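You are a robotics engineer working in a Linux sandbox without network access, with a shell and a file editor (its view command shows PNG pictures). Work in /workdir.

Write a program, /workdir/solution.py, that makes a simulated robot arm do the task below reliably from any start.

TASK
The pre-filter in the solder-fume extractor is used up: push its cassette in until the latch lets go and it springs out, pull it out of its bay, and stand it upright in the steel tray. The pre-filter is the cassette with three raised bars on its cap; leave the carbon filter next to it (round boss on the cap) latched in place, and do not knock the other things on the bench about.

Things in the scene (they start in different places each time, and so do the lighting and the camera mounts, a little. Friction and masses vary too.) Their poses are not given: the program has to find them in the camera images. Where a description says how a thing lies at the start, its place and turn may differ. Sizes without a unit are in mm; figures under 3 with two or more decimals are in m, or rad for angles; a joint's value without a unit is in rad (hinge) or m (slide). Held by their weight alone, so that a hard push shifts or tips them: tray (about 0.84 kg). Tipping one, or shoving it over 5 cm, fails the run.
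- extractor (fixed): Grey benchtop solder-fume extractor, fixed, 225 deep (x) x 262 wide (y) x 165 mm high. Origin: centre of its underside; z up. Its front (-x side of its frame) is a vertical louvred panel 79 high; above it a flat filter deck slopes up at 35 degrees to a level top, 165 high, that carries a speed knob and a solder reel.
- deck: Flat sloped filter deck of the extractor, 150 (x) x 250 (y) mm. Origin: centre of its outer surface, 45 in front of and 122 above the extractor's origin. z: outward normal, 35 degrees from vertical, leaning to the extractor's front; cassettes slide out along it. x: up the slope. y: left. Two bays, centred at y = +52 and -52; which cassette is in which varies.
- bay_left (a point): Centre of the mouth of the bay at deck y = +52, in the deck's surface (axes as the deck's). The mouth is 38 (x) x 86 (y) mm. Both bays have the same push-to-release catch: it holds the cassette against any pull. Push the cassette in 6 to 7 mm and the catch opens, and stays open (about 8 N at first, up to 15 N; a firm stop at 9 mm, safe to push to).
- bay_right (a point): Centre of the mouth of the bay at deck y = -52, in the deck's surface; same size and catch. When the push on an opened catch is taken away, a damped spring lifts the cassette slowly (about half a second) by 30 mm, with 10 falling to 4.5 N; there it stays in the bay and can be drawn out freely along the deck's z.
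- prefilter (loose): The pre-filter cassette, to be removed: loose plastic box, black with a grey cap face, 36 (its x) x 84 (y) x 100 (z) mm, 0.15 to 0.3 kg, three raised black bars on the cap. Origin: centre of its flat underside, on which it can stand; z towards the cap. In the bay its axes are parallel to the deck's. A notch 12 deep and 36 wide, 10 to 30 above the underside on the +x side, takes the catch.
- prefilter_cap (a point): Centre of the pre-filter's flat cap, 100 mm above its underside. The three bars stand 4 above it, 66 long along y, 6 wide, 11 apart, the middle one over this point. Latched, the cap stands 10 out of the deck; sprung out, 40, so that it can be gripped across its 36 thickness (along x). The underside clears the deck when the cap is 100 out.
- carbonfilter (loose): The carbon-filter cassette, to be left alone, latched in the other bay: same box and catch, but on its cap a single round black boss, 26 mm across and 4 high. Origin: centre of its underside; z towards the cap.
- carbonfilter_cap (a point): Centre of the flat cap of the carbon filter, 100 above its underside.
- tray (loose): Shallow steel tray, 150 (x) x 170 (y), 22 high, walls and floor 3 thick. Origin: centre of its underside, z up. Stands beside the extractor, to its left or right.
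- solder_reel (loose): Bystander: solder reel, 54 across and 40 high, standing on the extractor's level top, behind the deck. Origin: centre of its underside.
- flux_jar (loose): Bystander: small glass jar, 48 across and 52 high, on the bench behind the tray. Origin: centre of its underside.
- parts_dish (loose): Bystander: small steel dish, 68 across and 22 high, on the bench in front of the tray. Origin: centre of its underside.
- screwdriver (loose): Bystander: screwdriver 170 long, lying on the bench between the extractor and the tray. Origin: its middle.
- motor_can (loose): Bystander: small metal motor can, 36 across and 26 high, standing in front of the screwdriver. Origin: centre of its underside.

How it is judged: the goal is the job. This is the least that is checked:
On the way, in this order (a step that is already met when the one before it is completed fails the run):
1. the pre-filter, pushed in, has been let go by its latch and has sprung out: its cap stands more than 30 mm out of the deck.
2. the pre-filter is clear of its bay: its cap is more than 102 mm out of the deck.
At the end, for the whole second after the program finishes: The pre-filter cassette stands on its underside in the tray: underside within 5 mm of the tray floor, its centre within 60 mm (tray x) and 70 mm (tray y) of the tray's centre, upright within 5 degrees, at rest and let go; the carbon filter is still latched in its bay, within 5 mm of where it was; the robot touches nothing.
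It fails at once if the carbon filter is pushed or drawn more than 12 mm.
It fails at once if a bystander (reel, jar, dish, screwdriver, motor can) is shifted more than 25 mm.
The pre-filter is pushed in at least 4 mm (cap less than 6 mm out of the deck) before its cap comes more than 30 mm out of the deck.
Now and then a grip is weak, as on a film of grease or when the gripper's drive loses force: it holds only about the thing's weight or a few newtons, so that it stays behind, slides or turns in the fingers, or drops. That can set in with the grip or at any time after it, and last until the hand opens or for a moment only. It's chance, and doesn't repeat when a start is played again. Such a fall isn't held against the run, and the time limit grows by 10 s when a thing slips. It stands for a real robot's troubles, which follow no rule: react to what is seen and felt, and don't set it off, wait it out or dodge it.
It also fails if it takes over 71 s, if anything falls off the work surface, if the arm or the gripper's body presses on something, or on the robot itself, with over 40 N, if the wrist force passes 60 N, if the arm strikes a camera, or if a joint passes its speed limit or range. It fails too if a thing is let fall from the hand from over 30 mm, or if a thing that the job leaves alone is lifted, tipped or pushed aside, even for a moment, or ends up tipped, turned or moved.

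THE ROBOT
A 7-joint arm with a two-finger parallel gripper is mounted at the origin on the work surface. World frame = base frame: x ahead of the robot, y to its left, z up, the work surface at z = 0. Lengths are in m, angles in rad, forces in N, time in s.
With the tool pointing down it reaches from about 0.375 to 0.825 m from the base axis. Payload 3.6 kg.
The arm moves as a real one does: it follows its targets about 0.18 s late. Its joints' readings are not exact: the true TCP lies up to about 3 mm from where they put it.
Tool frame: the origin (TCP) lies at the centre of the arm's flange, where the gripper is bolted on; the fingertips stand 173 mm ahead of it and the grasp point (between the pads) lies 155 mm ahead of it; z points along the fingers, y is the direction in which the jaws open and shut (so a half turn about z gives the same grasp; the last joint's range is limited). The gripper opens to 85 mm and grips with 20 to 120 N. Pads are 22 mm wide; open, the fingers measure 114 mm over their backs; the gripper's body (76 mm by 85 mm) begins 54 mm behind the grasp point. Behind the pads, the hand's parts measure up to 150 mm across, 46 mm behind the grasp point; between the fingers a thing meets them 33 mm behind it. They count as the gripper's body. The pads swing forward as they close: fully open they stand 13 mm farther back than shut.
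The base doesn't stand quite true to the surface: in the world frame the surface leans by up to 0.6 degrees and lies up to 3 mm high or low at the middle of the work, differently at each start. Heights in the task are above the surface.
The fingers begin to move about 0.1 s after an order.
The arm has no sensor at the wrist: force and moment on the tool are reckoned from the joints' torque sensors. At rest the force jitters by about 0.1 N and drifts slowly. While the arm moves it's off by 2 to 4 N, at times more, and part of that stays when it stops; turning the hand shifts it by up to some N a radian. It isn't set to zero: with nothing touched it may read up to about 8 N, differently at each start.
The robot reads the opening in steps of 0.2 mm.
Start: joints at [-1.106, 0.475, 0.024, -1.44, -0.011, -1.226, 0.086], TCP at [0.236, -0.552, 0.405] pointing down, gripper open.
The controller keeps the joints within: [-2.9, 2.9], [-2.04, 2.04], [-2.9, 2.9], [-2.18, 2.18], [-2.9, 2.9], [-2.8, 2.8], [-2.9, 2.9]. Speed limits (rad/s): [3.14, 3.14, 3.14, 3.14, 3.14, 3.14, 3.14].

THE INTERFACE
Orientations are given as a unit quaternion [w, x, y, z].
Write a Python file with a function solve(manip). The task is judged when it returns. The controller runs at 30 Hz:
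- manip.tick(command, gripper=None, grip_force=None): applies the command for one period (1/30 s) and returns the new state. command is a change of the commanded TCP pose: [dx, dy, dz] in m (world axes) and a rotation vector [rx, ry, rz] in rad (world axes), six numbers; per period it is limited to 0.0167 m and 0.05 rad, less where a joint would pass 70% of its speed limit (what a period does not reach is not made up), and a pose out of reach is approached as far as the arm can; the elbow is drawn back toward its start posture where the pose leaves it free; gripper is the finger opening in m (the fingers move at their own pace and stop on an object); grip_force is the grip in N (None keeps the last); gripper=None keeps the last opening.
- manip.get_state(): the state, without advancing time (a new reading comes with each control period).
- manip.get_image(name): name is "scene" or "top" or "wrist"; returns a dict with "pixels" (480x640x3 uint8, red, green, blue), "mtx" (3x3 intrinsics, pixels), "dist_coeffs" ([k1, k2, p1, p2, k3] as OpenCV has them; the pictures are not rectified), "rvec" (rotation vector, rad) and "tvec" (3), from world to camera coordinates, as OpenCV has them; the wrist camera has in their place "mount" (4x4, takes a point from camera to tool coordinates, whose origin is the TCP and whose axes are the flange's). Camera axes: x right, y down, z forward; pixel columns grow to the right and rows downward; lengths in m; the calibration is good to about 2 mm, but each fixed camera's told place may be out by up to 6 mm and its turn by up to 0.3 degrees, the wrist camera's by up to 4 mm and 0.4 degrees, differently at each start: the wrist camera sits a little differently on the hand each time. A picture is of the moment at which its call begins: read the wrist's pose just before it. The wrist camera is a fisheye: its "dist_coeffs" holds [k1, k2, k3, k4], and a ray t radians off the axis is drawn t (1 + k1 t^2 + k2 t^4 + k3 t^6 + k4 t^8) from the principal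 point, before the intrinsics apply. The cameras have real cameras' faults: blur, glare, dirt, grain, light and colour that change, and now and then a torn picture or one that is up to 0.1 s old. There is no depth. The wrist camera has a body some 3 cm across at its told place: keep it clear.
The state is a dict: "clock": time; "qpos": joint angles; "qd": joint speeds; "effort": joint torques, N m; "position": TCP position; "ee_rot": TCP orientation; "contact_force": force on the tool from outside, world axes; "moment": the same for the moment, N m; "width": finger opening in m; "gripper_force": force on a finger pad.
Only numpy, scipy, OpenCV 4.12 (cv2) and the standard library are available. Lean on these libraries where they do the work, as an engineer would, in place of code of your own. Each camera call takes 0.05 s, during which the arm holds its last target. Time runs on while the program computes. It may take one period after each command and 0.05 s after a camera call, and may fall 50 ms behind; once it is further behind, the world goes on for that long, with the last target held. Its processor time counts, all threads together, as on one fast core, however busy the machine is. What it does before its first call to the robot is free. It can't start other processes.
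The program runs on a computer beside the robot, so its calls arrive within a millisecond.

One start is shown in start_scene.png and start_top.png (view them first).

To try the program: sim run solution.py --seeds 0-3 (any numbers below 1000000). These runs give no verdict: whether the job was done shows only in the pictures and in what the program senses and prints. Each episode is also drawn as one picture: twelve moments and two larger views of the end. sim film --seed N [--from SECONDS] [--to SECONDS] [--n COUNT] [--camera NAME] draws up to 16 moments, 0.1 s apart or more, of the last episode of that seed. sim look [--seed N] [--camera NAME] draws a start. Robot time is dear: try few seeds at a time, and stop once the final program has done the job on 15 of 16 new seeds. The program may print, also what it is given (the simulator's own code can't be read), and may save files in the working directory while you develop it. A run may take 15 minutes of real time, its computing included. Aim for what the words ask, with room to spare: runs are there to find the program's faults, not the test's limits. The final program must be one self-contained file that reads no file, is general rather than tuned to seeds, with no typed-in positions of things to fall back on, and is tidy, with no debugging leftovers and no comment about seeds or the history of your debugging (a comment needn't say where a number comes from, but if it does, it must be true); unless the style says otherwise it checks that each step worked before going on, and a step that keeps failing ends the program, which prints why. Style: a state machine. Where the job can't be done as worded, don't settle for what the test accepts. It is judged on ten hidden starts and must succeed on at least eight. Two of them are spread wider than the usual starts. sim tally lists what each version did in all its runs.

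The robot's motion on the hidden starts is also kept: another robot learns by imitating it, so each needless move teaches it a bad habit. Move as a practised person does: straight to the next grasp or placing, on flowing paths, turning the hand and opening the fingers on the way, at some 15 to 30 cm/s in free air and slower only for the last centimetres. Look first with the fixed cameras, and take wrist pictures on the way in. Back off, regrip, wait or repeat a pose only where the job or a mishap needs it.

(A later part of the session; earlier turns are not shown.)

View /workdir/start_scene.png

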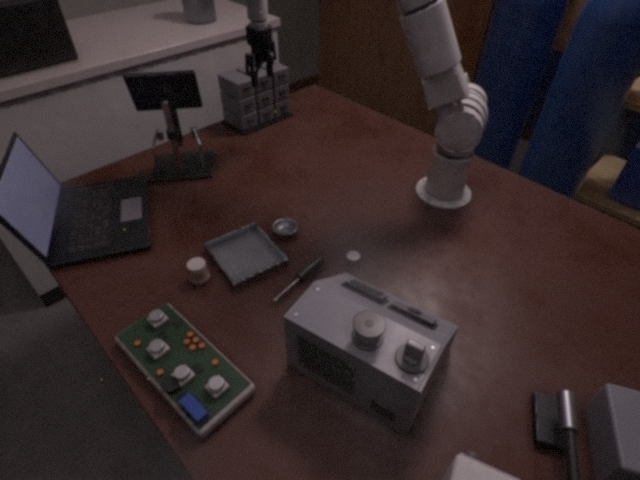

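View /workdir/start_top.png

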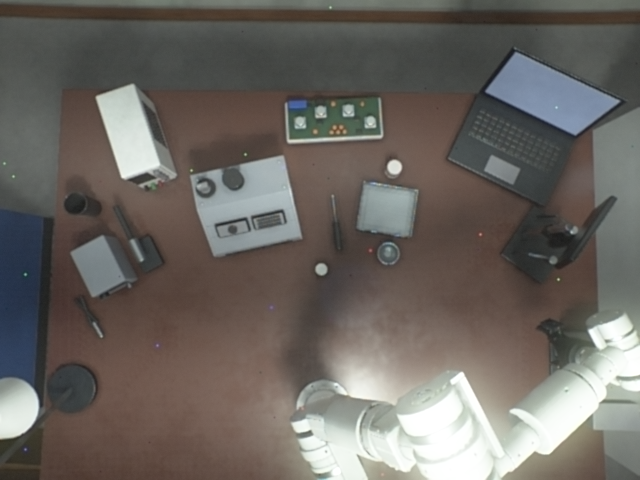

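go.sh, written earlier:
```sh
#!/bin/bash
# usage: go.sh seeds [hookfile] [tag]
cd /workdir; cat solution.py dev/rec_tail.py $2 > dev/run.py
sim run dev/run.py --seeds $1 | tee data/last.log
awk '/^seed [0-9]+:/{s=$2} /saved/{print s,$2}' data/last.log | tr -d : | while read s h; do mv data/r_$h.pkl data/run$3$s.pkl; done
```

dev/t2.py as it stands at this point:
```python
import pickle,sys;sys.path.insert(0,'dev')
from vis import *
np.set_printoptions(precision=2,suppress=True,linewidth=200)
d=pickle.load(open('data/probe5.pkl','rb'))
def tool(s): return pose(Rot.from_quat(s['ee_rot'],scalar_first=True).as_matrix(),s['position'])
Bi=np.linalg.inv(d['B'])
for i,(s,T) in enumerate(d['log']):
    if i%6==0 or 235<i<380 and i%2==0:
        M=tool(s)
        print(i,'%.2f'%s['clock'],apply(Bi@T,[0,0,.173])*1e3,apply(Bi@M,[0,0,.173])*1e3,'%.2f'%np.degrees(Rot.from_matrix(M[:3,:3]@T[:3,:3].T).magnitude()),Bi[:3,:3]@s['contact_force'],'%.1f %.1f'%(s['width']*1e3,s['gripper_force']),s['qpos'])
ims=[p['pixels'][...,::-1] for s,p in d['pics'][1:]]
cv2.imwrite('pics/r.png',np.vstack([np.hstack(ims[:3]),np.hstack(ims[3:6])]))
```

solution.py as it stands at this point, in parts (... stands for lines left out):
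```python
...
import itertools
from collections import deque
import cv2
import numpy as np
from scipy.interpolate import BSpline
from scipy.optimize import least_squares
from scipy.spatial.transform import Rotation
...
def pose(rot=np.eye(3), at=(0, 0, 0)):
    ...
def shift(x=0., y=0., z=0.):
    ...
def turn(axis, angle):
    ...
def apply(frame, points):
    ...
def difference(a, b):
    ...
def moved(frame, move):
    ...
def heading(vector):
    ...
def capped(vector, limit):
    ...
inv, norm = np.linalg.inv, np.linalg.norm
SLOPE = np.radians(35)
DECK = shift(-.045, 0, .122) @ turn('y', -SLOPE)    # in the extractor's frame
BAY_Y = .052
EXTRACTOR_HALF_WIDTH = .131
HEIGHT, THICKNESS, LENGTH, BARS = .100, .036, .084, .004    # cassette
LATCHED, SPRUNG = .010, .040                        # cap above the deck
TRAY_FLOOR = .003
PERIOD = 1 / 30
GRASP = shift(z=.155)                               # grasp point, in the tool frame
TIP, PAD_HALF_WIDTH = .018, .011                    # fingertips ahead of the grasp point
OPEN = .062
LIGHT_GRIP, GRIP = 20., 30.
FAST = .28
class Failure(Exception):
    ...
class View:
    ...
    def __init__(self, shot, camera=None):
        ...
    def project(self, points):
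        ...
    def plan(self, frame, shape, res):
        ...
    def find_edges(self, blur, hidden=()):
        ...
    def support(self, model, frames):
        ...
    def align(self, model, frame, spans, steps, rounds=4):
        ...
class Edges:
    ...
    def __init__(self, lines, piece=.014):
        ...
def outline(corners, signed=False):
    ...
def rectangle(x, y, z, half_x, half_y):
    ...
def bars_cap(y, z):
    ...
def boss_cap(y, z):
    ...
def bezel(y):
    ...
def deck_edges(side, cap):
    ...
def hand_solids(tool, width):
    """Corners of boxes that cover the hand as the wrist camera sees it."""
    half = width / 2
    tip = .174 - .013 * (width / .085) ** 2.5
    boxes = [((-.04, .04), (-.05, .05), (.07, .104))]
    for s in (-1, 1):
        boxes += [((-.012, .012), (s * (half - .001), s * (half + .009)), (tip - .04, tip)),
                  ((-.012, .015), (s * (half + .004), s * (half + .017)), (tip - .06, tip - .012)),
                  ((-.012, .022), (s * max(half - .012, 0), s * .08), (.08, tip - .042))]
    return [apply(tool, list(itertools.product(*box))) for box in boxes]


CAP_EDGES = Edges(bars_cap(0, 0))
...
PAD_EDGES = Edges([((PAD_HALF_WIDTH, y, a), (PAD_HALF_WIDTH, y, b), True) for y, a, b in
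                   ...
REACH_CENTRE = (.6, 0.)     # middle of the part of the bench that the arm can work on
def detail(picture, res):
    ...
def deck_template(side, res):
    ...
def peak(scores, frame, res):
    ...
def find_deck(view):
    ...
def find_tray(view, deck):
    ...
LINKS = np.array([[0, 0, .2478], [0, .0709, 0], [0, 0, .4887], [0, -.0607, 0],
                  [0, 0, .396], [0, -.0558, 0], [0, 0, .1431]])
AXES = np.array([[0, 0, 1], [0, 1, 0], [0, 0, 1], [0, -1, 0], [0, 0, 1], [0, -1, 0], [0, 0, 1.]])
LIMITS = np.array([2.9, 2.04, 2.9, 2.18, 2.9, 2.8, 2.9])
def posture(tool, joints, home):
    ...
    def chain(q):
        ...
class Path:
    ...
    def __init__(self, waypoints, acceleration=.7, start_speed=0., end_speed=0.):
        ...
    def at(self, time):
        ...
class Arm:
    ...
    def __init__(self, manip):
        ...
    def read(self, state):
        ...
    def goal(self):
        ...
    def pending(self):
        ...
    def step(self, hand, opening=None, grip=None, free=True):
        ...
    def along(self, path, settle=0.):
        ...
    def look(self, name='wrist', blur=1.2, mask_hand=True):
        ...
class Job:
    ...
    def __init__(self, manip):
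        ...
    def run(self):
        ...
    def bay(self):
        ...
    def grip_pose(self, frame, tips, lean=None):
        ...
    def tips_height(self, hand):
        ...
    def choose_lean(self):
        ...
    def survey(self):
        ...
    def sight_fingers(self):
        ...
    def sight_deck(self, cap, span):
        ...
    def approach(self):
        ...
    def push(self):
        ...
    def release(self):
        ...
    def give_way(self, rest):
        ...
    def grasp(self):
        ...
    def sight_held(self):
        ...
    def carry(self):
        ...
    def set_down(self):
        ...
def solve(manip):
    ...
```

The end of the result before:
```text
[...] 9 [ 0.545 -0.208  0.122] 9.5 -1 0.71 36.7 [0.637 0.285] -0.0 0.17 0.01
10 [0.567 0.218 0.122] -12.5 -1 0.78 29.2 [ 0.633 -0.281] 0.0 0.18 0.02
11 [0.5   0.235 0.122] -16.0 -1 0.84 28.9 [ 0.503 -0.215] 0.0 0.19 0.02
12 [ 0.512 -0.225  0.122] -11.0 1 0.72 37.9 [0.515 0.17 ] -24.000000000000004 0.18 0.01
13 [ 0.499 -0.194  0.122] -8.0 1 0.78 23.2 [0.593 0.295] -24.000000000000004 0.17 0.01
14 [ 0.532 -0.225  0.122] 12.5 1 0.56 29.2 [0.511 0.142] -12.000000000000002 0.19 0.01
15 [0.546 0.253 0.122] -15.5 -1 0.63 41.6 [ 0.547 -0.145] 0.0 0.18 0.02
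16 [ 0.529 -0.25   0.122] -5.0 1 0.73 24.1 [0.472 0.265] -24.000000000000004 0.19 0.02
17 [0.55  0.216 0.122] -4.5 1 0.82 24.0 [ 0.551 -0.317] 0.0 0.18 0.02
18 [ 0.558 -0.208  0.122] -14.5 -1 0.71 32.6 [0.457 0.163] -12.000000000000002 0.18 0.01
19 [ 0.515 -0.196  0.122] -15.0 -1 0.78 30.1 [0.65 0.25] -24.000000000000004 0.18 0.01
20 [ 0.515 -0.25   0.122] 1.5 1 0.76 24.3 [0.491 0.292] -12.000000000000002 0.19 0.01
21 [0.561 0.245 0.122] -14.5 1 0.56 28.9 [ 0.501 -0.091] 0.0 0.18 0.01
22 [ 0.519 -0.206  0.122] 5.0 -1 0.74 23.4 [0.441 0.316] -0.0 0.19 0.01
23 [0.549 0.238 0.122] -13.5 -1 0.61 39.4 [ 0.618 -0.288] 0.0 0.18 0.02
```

```bash
cd /workdir; dev/go.sh 0; dev/go.sh 5
```

```text
seed 0: ran (15.94 s, 0.26 s of it while the program computed)
  peaks (forces smoothed over 0.04 s; joint_speed as a share of its limit): {'wrist_N': 13.01, 'joint_speed': 0.38}
  printed:
      0.0 s  survey
             deck [0.549 0.227 0.122], pre-filter left, tray [ 0.549 -0.18 ], lean 0
      0.0 s  approach
    fingers [-3.2  0.3 -1.4] 0.5019771
    deck 0.093 [-5.9 -5.1  3.3 -0.  -0.   6.1] 0.30937752
    deck 0.073 [  2.5  -0.7   3.4  -0.    0.  -13.2] 0.38695294
    deck 0.043 [-1.  -0.3  3.7  0.   0.  15.2] 0.3768991
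      5.6 s  push
    touch 0.01312716044458621 0.008042172578139571 13.755110602587997
      6.5 s  release
    deck 0.053 [ 0.5  0.3 -2.4 -0.   0.   1.7] 0.37016523
    cap 0.04 0.19427873 0.15583143 0.048237999999999996
      7.5 s  grasp
    grasp 0.0356 28.0597722530365 [5.55111512e-17 0.00000000e+00 2.40000000e-02] [ 3.52552379 -0.21124228 -1.09604997]
      8.5 s  carry
    held 8.6 [-0.2  3.  -3.   0.  -0.  -0. ] 0.16 0.0356 30.5
    held 9.1 [-0.4 -7.3 -1.  70.7 -0.   0. ] 0.18 0.0356 31.6
    held 9.6 [ -0.2  -6.5  -1.6 111.5   0.    0. ] 0.16 0.0356 32.1
    held 10.1 [ -0.5   0.2  -3.8 -92.8  -0.   -0. ] 0.13 0.0356 32.1
    held 10.7 [  0.2  -6.2  -1.2 130.   -0.   -0. ] 0.14 0.0356 32.1
    held 11.2 [-0.4 -8.3  0.4 93.7  0.   0. ] 0.14 0.0356 32.0
    held 11.7 [ -0.2  -6.1  -1.6 123.5   0.   -0. ] 0.12 0.0356 32.1
    held 12.2 [-0.4 -7.2 -1.7 34.7  0.   0. ] 0.14 0.0356 32.1
     12.5 s  set_down
    down [ 0.54617722 -0.18095323  0.00335259]
    final [ 0.  -6.3 -1.8  0.  -0.  -4.6] 0.37
    saved 714b1f
seed 0 drawn, picture: /workdir/pics/film_26_0.png
1 run
seed 5: ran (13.77 s, 0.27 s of it while the program computed)
  peaks (forces smoothed over 0.04 s; joint_speed as a share of its limit): {'wrist_N': 12.91, 'joint_speed': 0.48}
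  printed:
      0.0 s  survey
             deck [ 0.49  -0.225  0.122], pre-filter left, tray [0.667 0.161], lean -24
      0.0 s  approach
    fingers [ 1.9 -0.1  0.8] 0.67722213
    deck 0.109 [ -0.5  -1.3  -1.5   0.   -0.  -10.2] 0.5749455
    deck 0.075 [-0.5 -0.2 -1.5 -0.  -0.   1.2] 0.5210474
    deck 0.043 [-0.6 -1.1  2.1  0.  -0.  -2.2] 0.45145258
      3.4 s  push
    touch 0.013637422009741954 0.007472610404580027 13.516377338704562
      4.5 s  release
    deck 0.054 [ 0.   0.9 -2.6  0.   0.  17.6] 0.4492887
    cap 0.002 0.42361397 0.32391247 0.048237999999999996
      5.5 s  grasp
    grasp 0.0356 28.600453734397888 [-1.66533454e-16  1.38777878e-17  2.69179213e-02] [-2.4520291   1.76900969  2.35320401]
      6.4 s  carry
    held 6.6 [   0.5   -5.9  -11.2 -104.5    0.    -0. ] 0.11 0.0356 29.9
    held 7.1 [   0.5   -6.5  -11.1 -115.3    0.    -0. ] 0.11 0.0356 30.3
    held 7.6 [ -0.5  -7.8  -8.9 -80.   -0.    0. ] 0.12 0.0356 30.4
    held 8.1 [ -0.1  -9.8  -7.7 -97.3   0.    0. ] 0.11 0.0356 30.4
    held 8.6 [ -0.2  -2.7 -13.1 -67.3  -0.    0. ] 0.1 0.0356 30.4
    held 9.2 [ -0.2  -1.8 -12.2   2.7  -0.    0. ] 0.1 0.0356 30.4
    held 9.7 [ -0.2  -8.2  -7.8 -35.3   0.   -0. ] 0.1 0.0356 30.4
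     10.1 s  set_down
    down [0.66821678 0.16081661 0.00134774]
    final [ 0.5 -0.   0.6  0.  -0.  -4.6] 0.58
    saved eb18c1
seed 5 drawn, picture: /workdir/pics/film_27_5.png
1 run
```

```bash
cd /workdir; cat > dev/show.py <<'E'
import sys,pickle;sys.path.insert(0,'.')
from solution import *
def tool(s): return pose(Rotation.from_quat(s['ee_rot'],scalar_first=True).as_matrix(),s['position'])
def load(tag): return pickle.load(open(f'data/run{tag}.pkl','rb'))
def view(p):
    n,s,im,j,me=p
    return View(im,tool(s)@shift(*me)@im['mount']) if n=='wrist' else View(im)
def draw(im,v,model,T,c,k=1,o=(0,0)):
    for seg in v.project(apply(T,model.points)):
        cv2.polylines(im,[np.int32(((seg-o)*k+(k-1)/2)*16)],False,c,1,cv2.LINE_AA,4)
def sheet(ims,cols,name='pics/r.png'):
    ims=ims+[0*ims[0]]*(-len(ims)%cols)
    cv2.imwrite(name,np.vstack([np.hstack(ims[i:i+cols]) for i in range(0,len(ims),cols)]))
if __name__=='__main__':
    ims=[]
    for tag in sys.argv[1:]:
        for p in load(tag)['pics']:
            if p[0]!='wrist': continue
            v=view(p);im=v.pixels[...,::-1].copy()
            for c in hand_solids(tool(p[1]),p[1]['width']): cv2.polylines(im,[cv2.convexHull(v.project(c).astype(np.int32))],True,(0,160,0))
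            im=im[20:420,130:430].copy();cv2.putText(im,'%s %.1f'%(tag,p[1]['clock']),(5,15),0,.5,(0,255,255));ims.append(im)
    sheet(ims,7)
E
python3 dev/show.py 0 5
```

View /workdir/pics/r.png

View /workdir/pics/film_27_5.png

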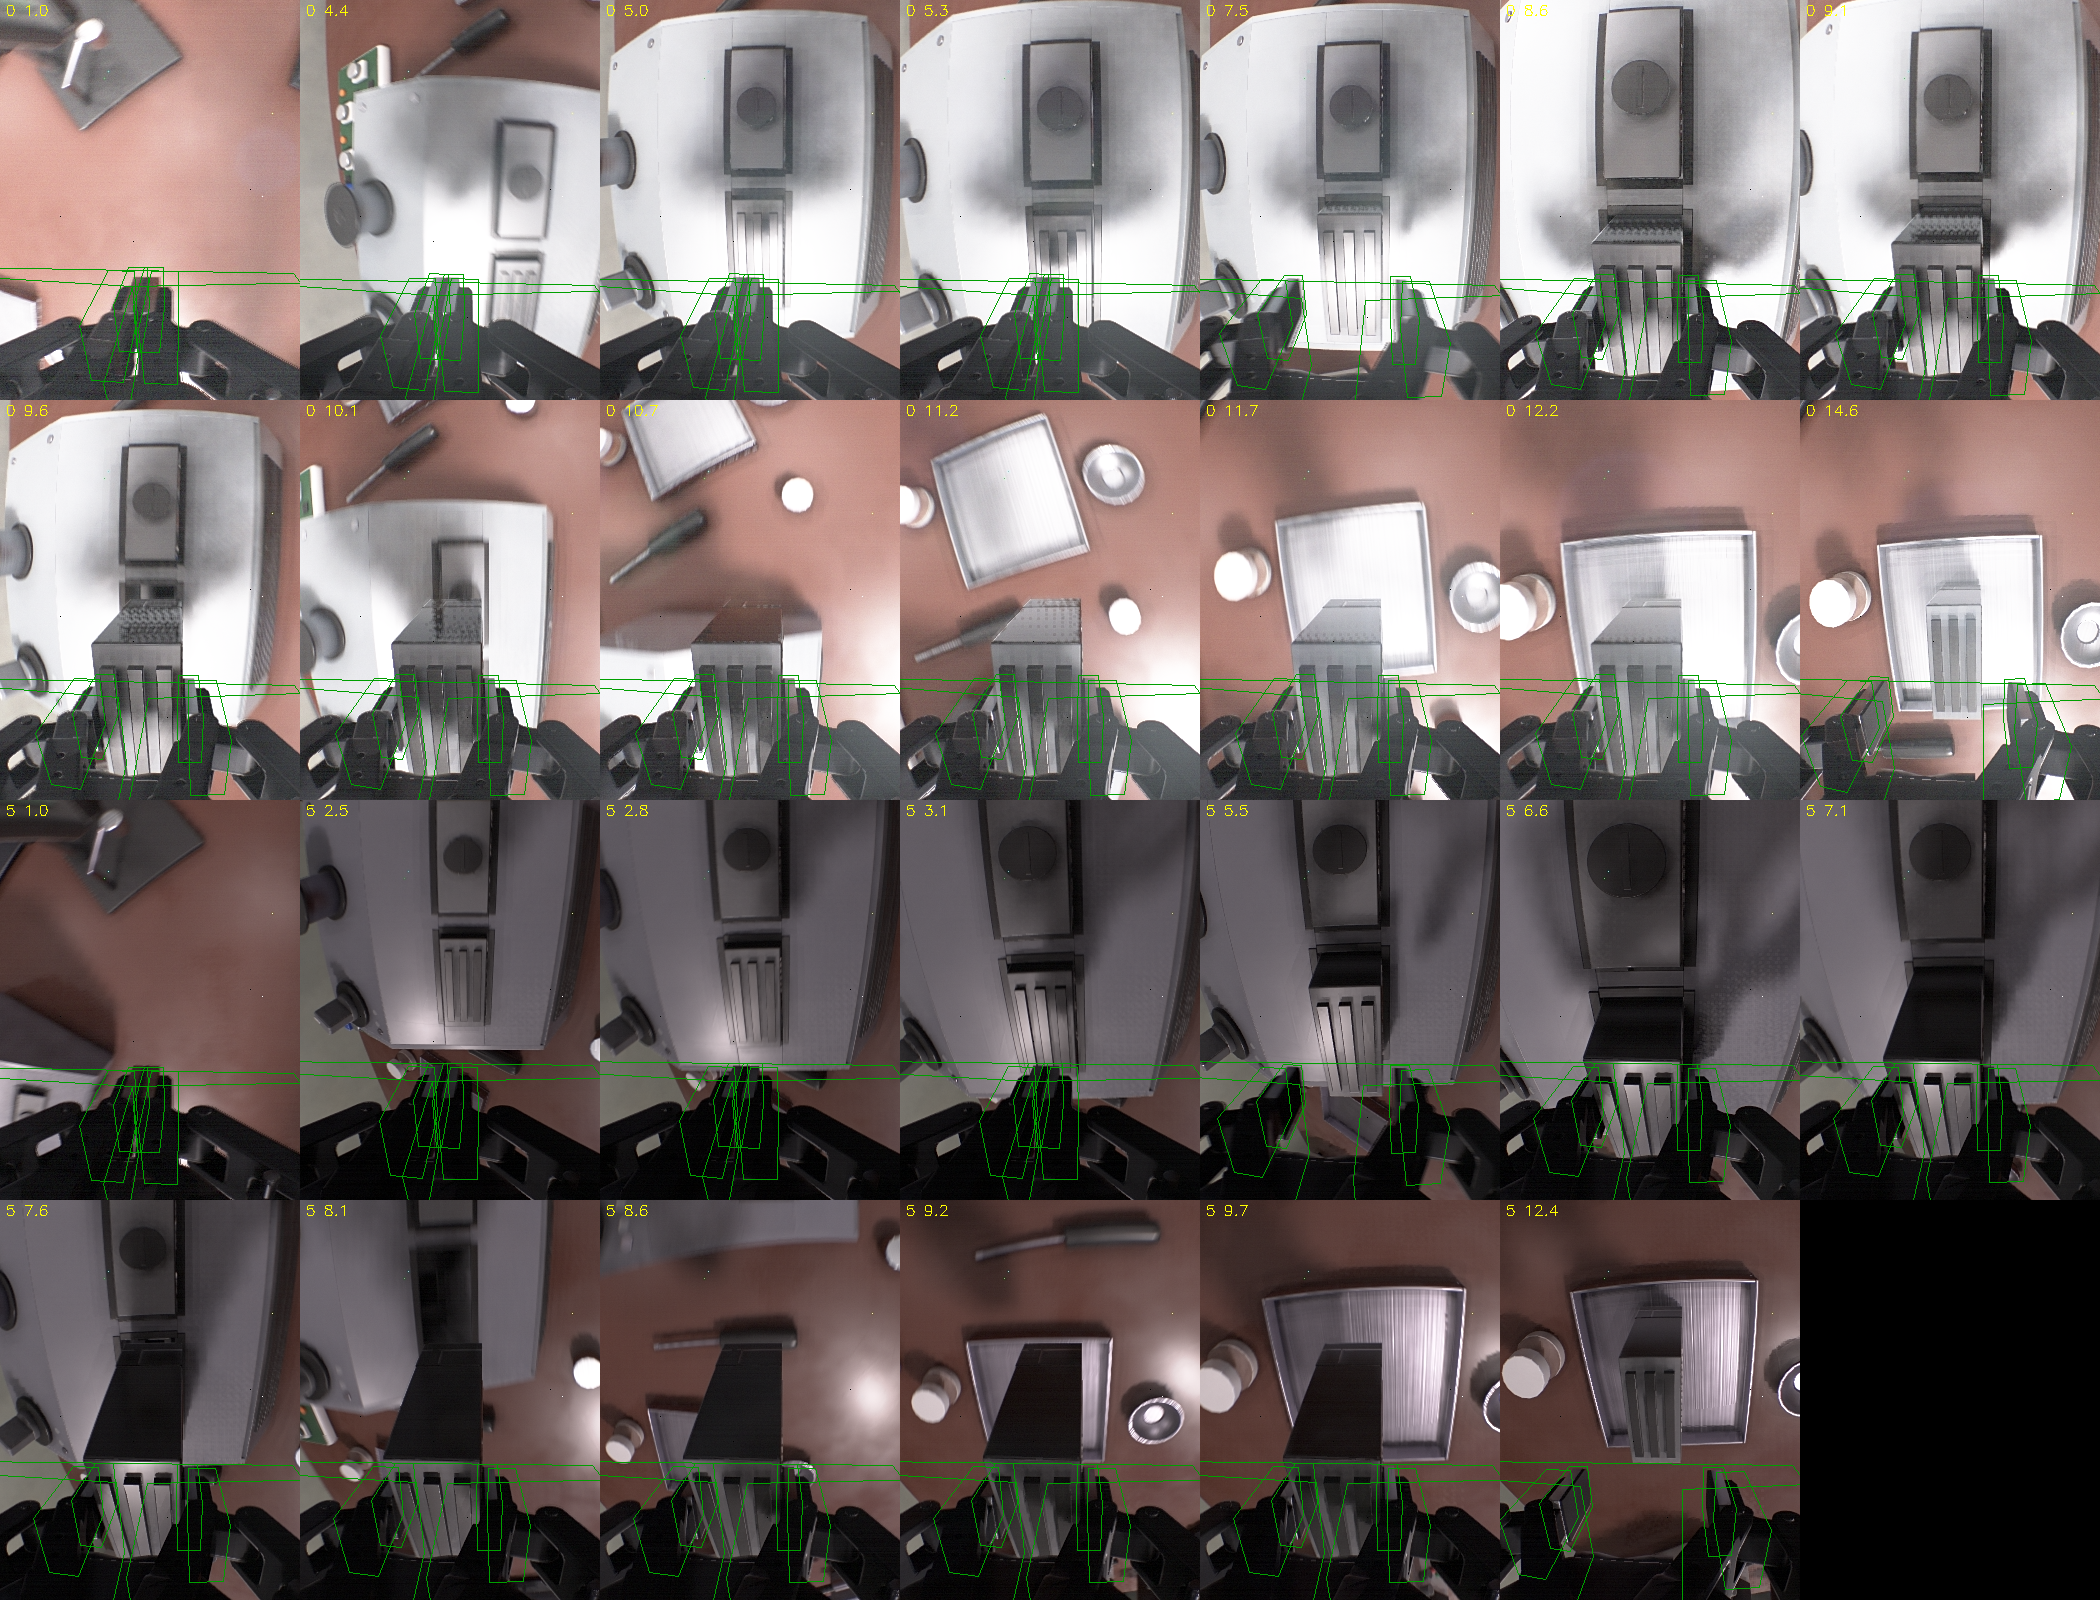

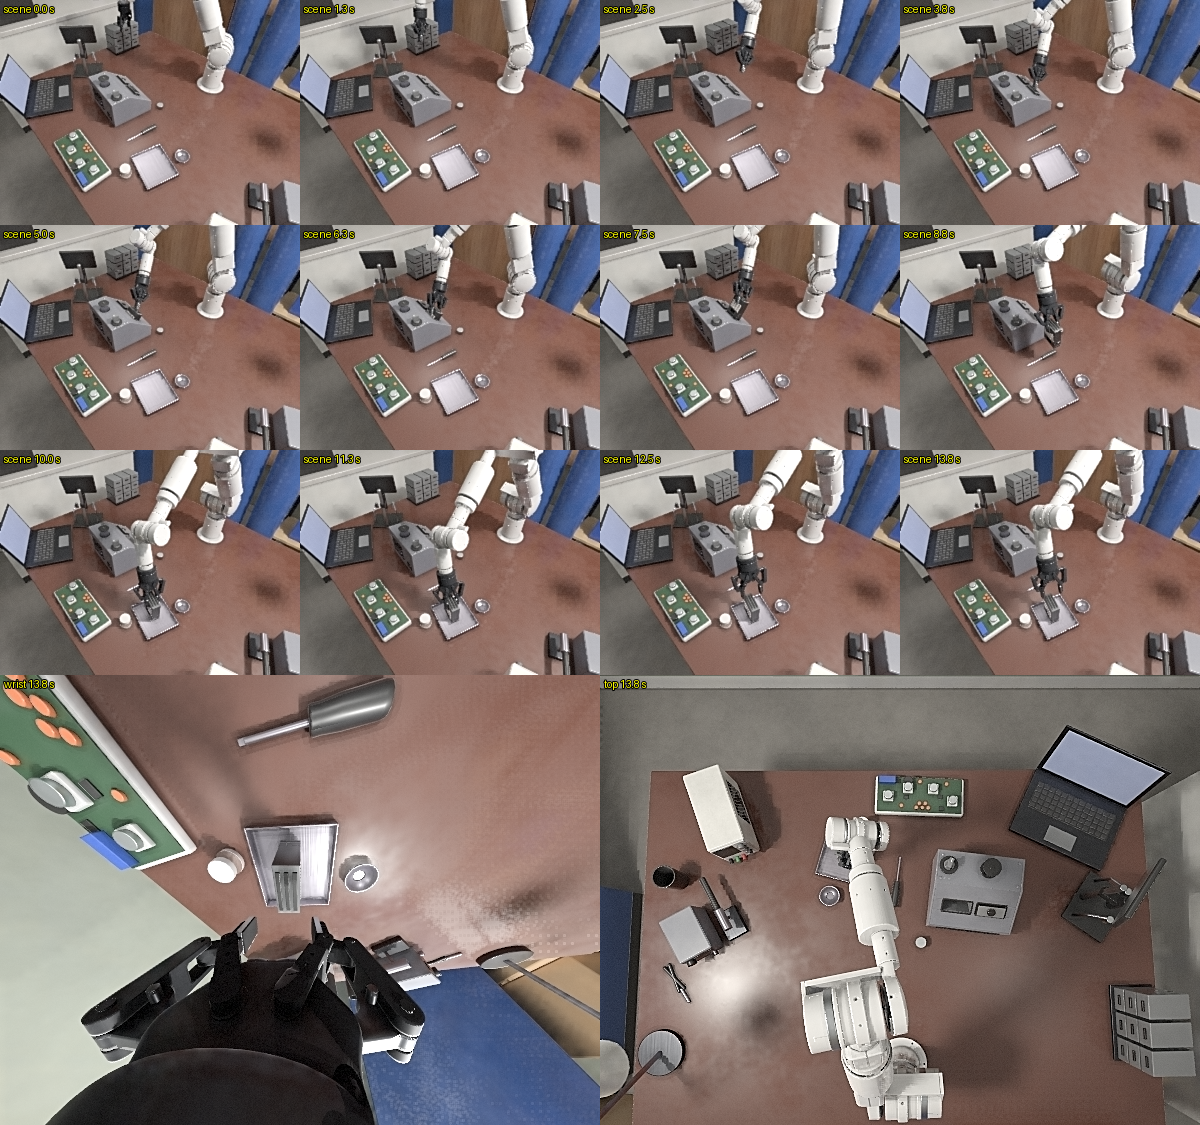

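```bash
cd /workdir; python3 - <<'E'
s=open('solution.py').read()
a=s.index("    boxes = [((-.04");b=s.index("    return [apply(tool, list(it")
s=s[:a]+'''    boxes = [((-.03, .03), (-.05, .05), (.07, .088))]
    for s in (-1, 1):
        boxes += [((-.011, .012), (s * half, s * (half + .008)), (tip - .04, tip)),
                  ((-.011, .013), (s * (half + .005), s * (half + .016)), (tip - .05, tip - .012)),
                  ((0, .02), (s * (half + .002), s * .075), (.09, tip - .056))]
'''+s[b:]
open('solution.py','w').write(s)
E
dev/go.sh 1-4; dev/go.sh 6-9
```

```text
seed 1: ran (14.63 s, 0.27 s of it while the program computed)
  peaks (forces smoothed over 0.04 s; joint_speed as a share of its limit): {'wrist_N': 14.39, 'joint_speed': 0.41}
  printed:
      0.0 s  survey
             deck [ 0.508 -0.228  0.122], pre-filter right, tray [0.665 0.279], lean -0
      0.0 s  approach
    fingers [-2.2 -3.7 -1.4] 0.627108
    deck 0.107 [  0.4 -12.2  -1.9   0.   -0.   -1.6] 0.31675604
    deck 0.074 [-0.3 -0.3 -3.7 -0.  -0.   8.7] 0.25194928
    deck 0.042 [-1.8 -0.   5.4 -0.   0.  16.1] 0.17572631
      3.0 s  push
    touch 0.016596443251960722 0.007885228786700213 11.381478658585163
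      4.0 s  release
    deck 0.054 [  1.4   0.5  -4.7  -0.   -0.  -19.6] 0.30998853
    cap 0.039 0.4739483 0.3034721 0.048237999999999996
      4.9 s  grasp
    grasp 0.035778 28.63771229982376 [-5.55111512e-17  0.00000000e+00  2.40000000e-02] [-3.58016682  1.89967239  1.29132622]
      5.9 s  carry
    held 6.1 [  0.7   1.7  -6.6 -37.3  -0.   -0. ] 0.3 0.035778 29.8
    held 6.6 [  0.6   1.7  -5.9 -19.3  -0.    0. ] 0.3 0.0356 30.2
    held 7.1 [  0.6   0.8  -6.6 -90.8   0.    0. ] 0.29 0.0356 30.3
    held 7.6 [  0.6   1.   -4.8 -42.8   0.    0. ] 0.25 0.0356 30.4
    held 8.1 [  0.7   2.4  -5.7 104.5   0.    0. ] 0.23 0.0356 30.4
    held 8.7 [   0.6   -2.3   -6.3 -140.8    0.     0. ] 0.24 0.0356 30.5
    held 9.2 [ 0.4  0.2 -1.5 74.3  0.  -0. ] 0.24 0.0356 30.6
    held 9.7 [  0.5  -0.1  -5.2 -86.5  -0.    0. ] 0.25 0.0356 30.7
    held 10.2 [   0.4   -0.5   -5.4 -115.3    0.    -0. ] 0.24 0.0356 30.7
     10.5 s  set_down
    down [ 0.66338796  0.27703261 -0.00525859]
    final [-0.3 -0.6  4.4  0.  -0.  -2.9] 0.54
    saved 00f59c
seed 2: ran (15.51 s, 0.28 s of it while the program computed)
  peaks (forces smoothed over 0.04 s; joint_speed as a share of its limit): {'wrist_N': 14.72, 'joint_speed': 0.65}
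  printed:
      0.0 s  survey
             deck [0.524 0.225 0.122], pre-filter right, tray [ 0.606 -0.134], lean 0
      0.0 s  approach
    fingers [-3.1 -0.3 -1.4] 0.26718792
    deck 0.098 [ -9.7 -13.7   5.4   0.    0.   -3.8] 0.17142744
    deck 0.072 [ 1.8  1.8  0.2  0.   0.  -7.8] 0.21965504
    deck 0.044 [ 1.1 -0.2 -1.7 -0.   0.  -1.4] 0.18764588
      5.0 s  push
    touch 0.017693526107307702 0.008032589212689102 15.318540543415617
      6.0 s  release
    deck 0.054 [-1.6  4.9 -5.1  0.   0.   6.9] 0.2577839
    cap 0.04 0.4115295 0.26520795 0.048237999999999996
      7.0 s  grasp
    grasp 0.035778 29.738977253437042 [ 4.76685846e-06 -3.03031955e-06  2.40000000e-02] [ 2.40422821 -3.83433261  6.24092707]
      8.0 s  carry
    held 8.1 [   0.2   -7.    -2.8 -112.    -0.     0. ] 0.16 0.0356 30.3
    held 8.7 [  0.3  -4.2  -1.4 -23.5   0.   -0. ] 0.16 0.0356 30.7
    held 9.2 [  0.3  -4.4  -2.  -45.5  -0.    0. ] 0.16 0.0356 31.3
    held 9.7 [ 1.00e-01 -6.00e+00 -3.40e+00 -1.48e+02 -0.00e+00  0.00e+00] 0.25 0.0356 31.2
    held 10.2 [   0.4   -7.5   -3.  -122.8    0.    -0. ] 0.23 0.0356 31.2
    held 10.7 [   0.3   -6.7   -2.8 -165.3   -0.     0. ] 0.25 0.0356 31.1
    held 11.2 [   0.4   -6.4   -3.5 -165.3   -0.    -0. ] 0.18 0.0356 31.1
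     11.6 s  set_down
    down [ 0.60425398 -0.13539468 -0.0015003 ]
    final [-0.   6.5 -1.4 -0.  -0.   2.6] 0.42
    saved 6dd830
seed 3: ran (13.82 s, 0.27 s of it while the program computed)
  peaks (forces smoothed over 0.04 s; joint_speed as a share of its limit): {'wrist_N': 13.54, 'joint_speed': 0.44}
  printed:
      0.0 s  survey
             deck [ 0.495 -0.234  0.122], pre-filter left, tray [0.58  0.244], lean -24
      0.0 s  approach
    fingers [-1.5 -1.  -0.8] 0.6066443
    deck 0.107 [-2.6  2.5 -0.4  0.  -0.   0.8] 0.62421364
    deck 0.072 [-0.3  0.  -2.2 -0.  -0.  -1.2] 0.600946
    deck 0.044 [-0.5 -0.3  1.4  0.   0.   2.2] 0.55217844
      3.3 s  push
    touch 0.014679530410021513 0.006963978743285235 14.677318550266305
      4.4 s  release
    deck 0.054 [-0.5 -0.3 -0.5 -0.   0.  16.1] 0.5420659
    cap 0.038 0.5315228 0.36001104 0.048237999999999996
      5.3 s  grasp
    grasp 0.035778 27.70173490047455 [-5.55111512e-17  0.00000000e+00  2.69179213e-02] [-0.9886333  -0.43991811  2.47711636]
      6.3 s  carry
    held 6.5 [   0.7   -6.2  -11.9 -108.8   -0.    -0. ] 0.28 0.0356 30.0
    held 7.0 [   0.7   -4.9  -12.6 -108.8    0.     0. ] 0.27 0.0356 30.2
    held 7.5 [   0.5   -6.5  -11.4 -115.3    0.     0. ] 0.27 0.0356 30.3
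    held 8.0 [   0.7   -6.6  -12.5 -115.3    0.    -0. ] 0.28 0.0356 30.2
    held 8.5 [   0.7   -5.6  -13.  -115.3   -0.     0. ] 0.29 0.0356 30.4
    held 9.1 [  -0.2   -6.1  -11.9 -115.3    0.    -0. ] 0.31 0.0356 30.4
    held 9.6 [ -0.4  -8.5  -8.2 -65.3  -0.    0. ] 0.27 0.0356 30.4
    held 10.1 [-1.000e-01 -6.500e+00 -1.140e+01 -1.153e+02 -0.000e+00  0.000e+00] 0.3 0.0356 30.4
     10.2 s  set_down
    down [0.57989747 0.24763263 0.00169148]
    final [  0.8   1.2  -1.5  -0.   -0.  -11.7] 0.51
    saved 95ff22
seed 4: ran (15.62 s, 0.28 s of it while the program computed)
  peaks (forces smoothed over 0.04 s; joint_speed as a share of its limit): {'wrist_N': 16.23, 'joint_speed': 0.57}
  printed:
      0.0 s  survey
             deck [0.562 0.234 0.122], pre-filter right, tray [ 0.639 -0.309], lean 0
      0.0 s  approach
    fingers [ 0.5 -0.8  0.1] 0.651806
    deck 0.101 [-0.7 -5.1 -6.9 -0.   0.  -1.7] 0.23079936
    deck 0.072 [ 2.  -0.8  4.8  0.   0.   3.6] 0.2632236
    deck 0.043 [-0.7  0.3 -3.7 -0.   0.  21.5] 0.22624646
      5.1 s  push
    touch 0.023138007727841973 0.008117266550619937 14.411902154606105
      5.7 s  release
    deck 0.054 [ -0.2  -0.3  -7.2  -0.    0.  -15.4] 0.30313128
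    cap 0.04 0.5228809 0.31601855 0.048237999999999996
      6.7 s  grasp
    grasp 0.035778 31.29577131156111 [ 3.02037826e-06 -2.89543530e-06  2.40000000e-02] [-3.73759042 -0.51907594  4.49576991]
      7.7 s  carry
    held 7.8 [-0.2 -0.   3.7 57.7  0.   0. ] 0.23 0.035778 30.0
    held 8.4 [-0.2  0.4  3.4 68.5  0.   0. ] 0.22 0.035778 30.7
    held 8.9 [ 0.4  1.5  1.  80.7 -0.  -0. ] 0.23 0.0356 31.2
    held 9.4 [   0.6   -1.3   -3.4 -115.3   -0.     0. ] 0.19 0.0356 31.1
    held 9.9 [   0.6   -1.3   -3.2 -115.3    0.    -0. ] 0.19 0.0356 31.1
    held 10.4 [  0.5   0.2  -1.2 -52.    0.   -0. ] 0.17 0.0356 31.1
    held 10.9 [   0.7   -2.7    0.8 -154.5    0.     0. ] 0.18 0.0356 31.1
    held 11.5 [   0.4   -2.5    1.9 -118.5   -0.    -0. ] 0.19 0.0356 31.1
     11.8 s  set_down
    down [ 0.6369768  -0.30901405  0.0007569 ]
    final [ 1.2  4.7 -0.   0.  -0.  12. ] 0.45
    saved 2fb899
seed 1 drawn, picture: /workdir/pics/film_31_1.png
seed 2 drawn, picture: /workdir/pics/film_31_2.png
seed 3 drawn, picture: /workdir/pics/film_31_3.png
seed 4 drawn, picture: /workdir/pics/film_31_4.png
4 run
seed 6: ran (14.57 s, 0.27 s of it while the program computed)
  peaks (forces smoothed over 0.04 s; joint_speed as a share of its limit): {'wrist_N': 13.32, 'joint_speed': 0.67}
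  printed:
      0.0 s  survey
             deck [0.534 0.217 0.122], pre-filter right, tray [ 0.684 -0.125], lean 0
      0.0 s  approach
    fingers [-2.  -0.1 -0.9] 0.520459
    deck 0.107 [-2.1  2.5 -3.6 -0.  -0.   4.2] 0.1846442
    deck 0.075 [ 1.8 -2.4  6.8  0.  -0.   5.1] 0.21824133
    deck 0.044 [ 0.  -0.3  0.5 -0.   0.   2.6] 0.19520015
      5.0 s  push
    touch 0.014412436522031034 0.008114766256861486 12.842215726719063
      5.8 s  release
    deck 0.054 [-0.5  0.4 -0.3  0.  -0.  -7.3] 0.2614756
    cap 0.04 0.40087402 0.21880274 0.048237999999999996
      6.8 s  grasp
    grasp 0.0356 28.866559267044067 [0.    0.    0.024] [-1.33783052  0.80300825  2.62267621]
      7.8 s  carry
    held 7.9 [  0.4   0.3  -4.8 -80.7  -0.    0. ] 0.2 0.0356 29.9
    held 8.4 [ 0.3 -7.  -3.5 -8.8  0.  -0. ] 0.2 0.0356 30.4
    held 8.9 [-0.2 -8.1  3.1 94.5 -0.   0. ] 0.19 0.0356 31.0
    held 9.4 [ 0.1 -0.   0.6 35.3 -0.   0. ] 0.19 0.0356 30.9
    held 10.0 [   0.    -3.4    0.  -137.2    0.     0. ] 0.18 0.0356 30.9
    held 10.5 [ 0.3  0.4 -0.4 17.3 -0.  -0. ] 0.18 0.0356 31.0
    held 11.0 [  0.2   0.3  -4.8 -79.3   0.   -0. ] 0.18 0.0356 31.0
     11.3 s  set_down
    down [ 0.68151638 -0.1256565   0.00565348]
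    final [ 0.5 -0.9  2.3  0.   0.  -7.7] 0.47
    saved 31ecf7
seed 7: ran (13.68 s, 0.27 s of it while the program computed)
  peaks (forces smoothed over 0.04 s; joint_speed as a share of its limit): {'wrist_N': 13.05, 'joint_speed': 0.49}
  printed:
      0.0 s  survey
             deck [ 0.51  -0.202  0.122], pre-filter left, tray [0.665 0.243], lean -24
      0.0 s  approach
    fingers [-1.4 -2.4 -0.9] 0.46197775
    deck 0.109 [-1.5  1.7  0.8 -0.   0.  -3.6] 0.5998161
    deck 0.074 [-0.4 -0.9  0.3  0.   0.  -3.2] 0.5836647
    deck 0.044 [ 0.  -0.  -0.2  0.   0.   5.4] 0.53398377
      3.5 s  push
    touch 0.015685391460340536 0.0076720531839389455 13.356494578601161
      4.5 s  release
    deck 0.054 [-0.6  0.2 -2.4 -0.   0.  12.9] 0.5094507
    cap 0.04 0.5097683 0.2805564 0.048237999999999996
      5.5 s  grasp
    grasp 0.035778 27.791979610919952 [ 0.00000000e+00 -1.38777878e-17  2.69179213e-02] [-0.8728118  -0.94788943  3.53676531]
      6.5 s  carry
    held 6.6 [   0.5   -7.9  -10.4 -115.3   -0.     0. ] 0.17 0.0356 29.8
    held 7.2 [   0.7   -7.9  -10.4 -115.3    0.     0. ] 0.2 0.0356 30.0
    held 7.7 [   0.7   -7.9  -10.4 -115.3   -0.     0. ] 0.2 0.0356 30.0
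    held 8.2 [ -0.5  -2.7  -1.1 -57.7   0.   -0. ] 0.16 0.0356 30.0
    held 8.7 [   0.3   -4.8  -13.  -115.3   -0.     0. ] 0.21 0.0356 30.2
    held 9.2 [  0.2  -2.2  -1.4 -52.7  -0.   -0. ] 0.17 0.0356 30.2
    held 9.7 [  0.7  -0.3  -2.6 -54.3  -0.   -0. ] 0.18 0.0356 30.3
    held 10.2 [   0.7   -2.4   -2.9 -105.5    0.     0. ] 0.18 0.0356 30.3
     10.4 s  set_down
    down [0.66366439 0.24716629 0.00553546]
    final [ -0.3  -0.3   0.5  -0.    0.  -16.6] 0.53
    saved 9c1892
seed 8: ran (15.92 s, 0.28 s of it while the program computed)
  peaks (forces smoothed over 0.04 s; joint_speed as a share of its limit): {'wrist_N': 15.29, 'joint_speed': 0.52}
  printed:
      0.0 s  survey
             deck [0.523 0.239 0.122], pre-filter left, tray [ 0.64  -0.116], lean 12
      0.0 s  approach
    fingers [-1.8 -2.5 -1.1] 0.5020181
    deck 0.109 [-6.4  1.3 -3.3  0.   0.  -8.8] 0.42550138
    deck 0.074 [ 1.4 -1.2  3.4  0.   0.   4.4] 0.5180972
    deck 0.044 [ 0.1  0.7  4.8 -0.   0.   2.1] 0.4848861
      5.5 s  push
    touch 0.012082339636321486 0.008266847282196926 12.77083523476564
      6.5 s  release
    deck 0.053 [-0.1 -0.4 -1.4  0.  -0.   6.9] 0.57587284
    cap 0.039 0.5072938 0.2764565 0.048237999999999996
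      7.5 s  grasp
    grasp 0.0356 28.84986162185669 [ 1.02828714e-05 -2.43867637e-06  2.58936854e-02] [1.35153914 0.63884086 3.53023359]
      8.4 s  carry
    held 8.6 [ 0.6 -6.  -2.9 92.8 -0.   0. ] 0.35 0.0356 29.8
    held 9.1 [ 0.7 -6.6 -3.7 64.7 -0.  -0. ] 0.34 0.0356 31.3
    held 9.6 [ 0.  -6.6 -1.3 62.   0.  -0. ] 0.34 0.0356 31.6
    held 10.1 [  0.2   0.1  -2.1 -80.7   0.   -0. ] 0.29 0.0356 31.5
    held 10.6 [  0.    0.1  -1.9 -82.    0.    0. ] 0.25 0.0356 31.5
    held 11.2 [  0.2   0.5  -4.1 -94.7  -0.   -0. ] 0.26 0.0356 31.5
    held 11.7 [  0.2   0.7  -3.  -64.7  -0.   -0. ] 0.28 0.0356 31.6
    held 12.2 [ -0.1   0.1  -1.9 -94.7  -0.   -0. ] 0.28 0.0356 31.6
     12.3 s  set_down
    down [ 0.63883932 -0.11752276  0.00201347]
    final [  1.2   1.5  -3.8   0.   -0.  -12. ] 0.55
    saved c0a39f
seed 9: ran (13.36 s, 0.26 s of it while the program computed)
  peaks (forces smoothed over 0.04 s; joint_speed as a share of its limit): {'wrist_N': 12.55, 'joint_speed': 0.4}
  printed:
      0.0 s  survey
             deck [ 0.545 -0.208  0.122], pre-filter right, tray [0.637 0.285], lean -0
      0.0 s  approach
    fingers [-1.4  0.3 -0.6] 0.40966246
    deck 0.109 [ -7.1 -10.1  -4.    0.   -0.    7.1] 0.3228468
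    deck 0.074 [-0.2 -1.   4.5  0.   0.  -5.9] 0.24901812
    deck 0.043 [-0.4 -0.4  1.2 -0.   0.  19.6] 0.16896349
      3.1 s  push
    touch 0.01850461885869641 0.008054044271976674 11.89091112174919
      3.9 s  release
    deck 0.054 [  0.3   3.1  -2.6   0.    0.  -12.1] 0.1898605
    cap 0.04 0.32449552 0.21190065 0.048237999999999996
      4.9 s  grasp
    grasp 0.0356 28.705388009548187 [ 1.11022302e-16 -5.55111512e-17  2.40000000e-02] [-3.99071501 -0.10381929  1.00272147]
      5.9 s  carry
    held 6.0 [   0.5   -3.    -8.3 -125.7    0.     0. ] 0.24 0.0356 29.8
    held 6.5 [   0.5   -6.2   -7.8 -148.     0.    -0. ] 0.23 0.0356 30.3
    held 7.0 [   0.7   -4.9   -9.1 -165.3   -0.     0. ] 0.24 0.0356 30.3
    held 7.5 [   0.3   -3.1   -8.1 -115.3    0.    -0. ] 0.19 0.0356 30.3
    held 8.0 [  -0.6   -4.7   -5.8 -165.3   -0.     0. ] 0.21 0.0356 30.2
    held 8.5 [-0.2 -3.4  0.4 -6.5  0.   0. ] 0.15 0.0356 30.2
    held 9.1 [ -0.3  -3.4  -3.5 -92.3  -0.   -0. ] 0.17 0.0356 30.3
    held 9.6 [   0.    -3.7   -7.1 -147.3    0.     0. ] 0.15 0.0356 30.3
    held 10.1 [-1.000e-01 -4.100e+00 -6.600e+00 -1.545e+02  0.000e+00  0.000e+00] 0.16 0.0356 30.3
     10.3 s  set_down
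    down [0.63580449 0.28669046 0.00788478]
    final [-0.3 -4.1 -4.7  0.   0.  -4.3] 0.41
    saved 68a508
seed 6 drawn, picture: /workdir/pics/film_35_6.png
seed 7 drawn, picture: /workdir/pics/film_35_7.png
seed 8 drawn, picture: /workdir/pics/film_35_8.png
seed 9 drawn, picture: /workdir/pics/film_35_9.png
4 run
```

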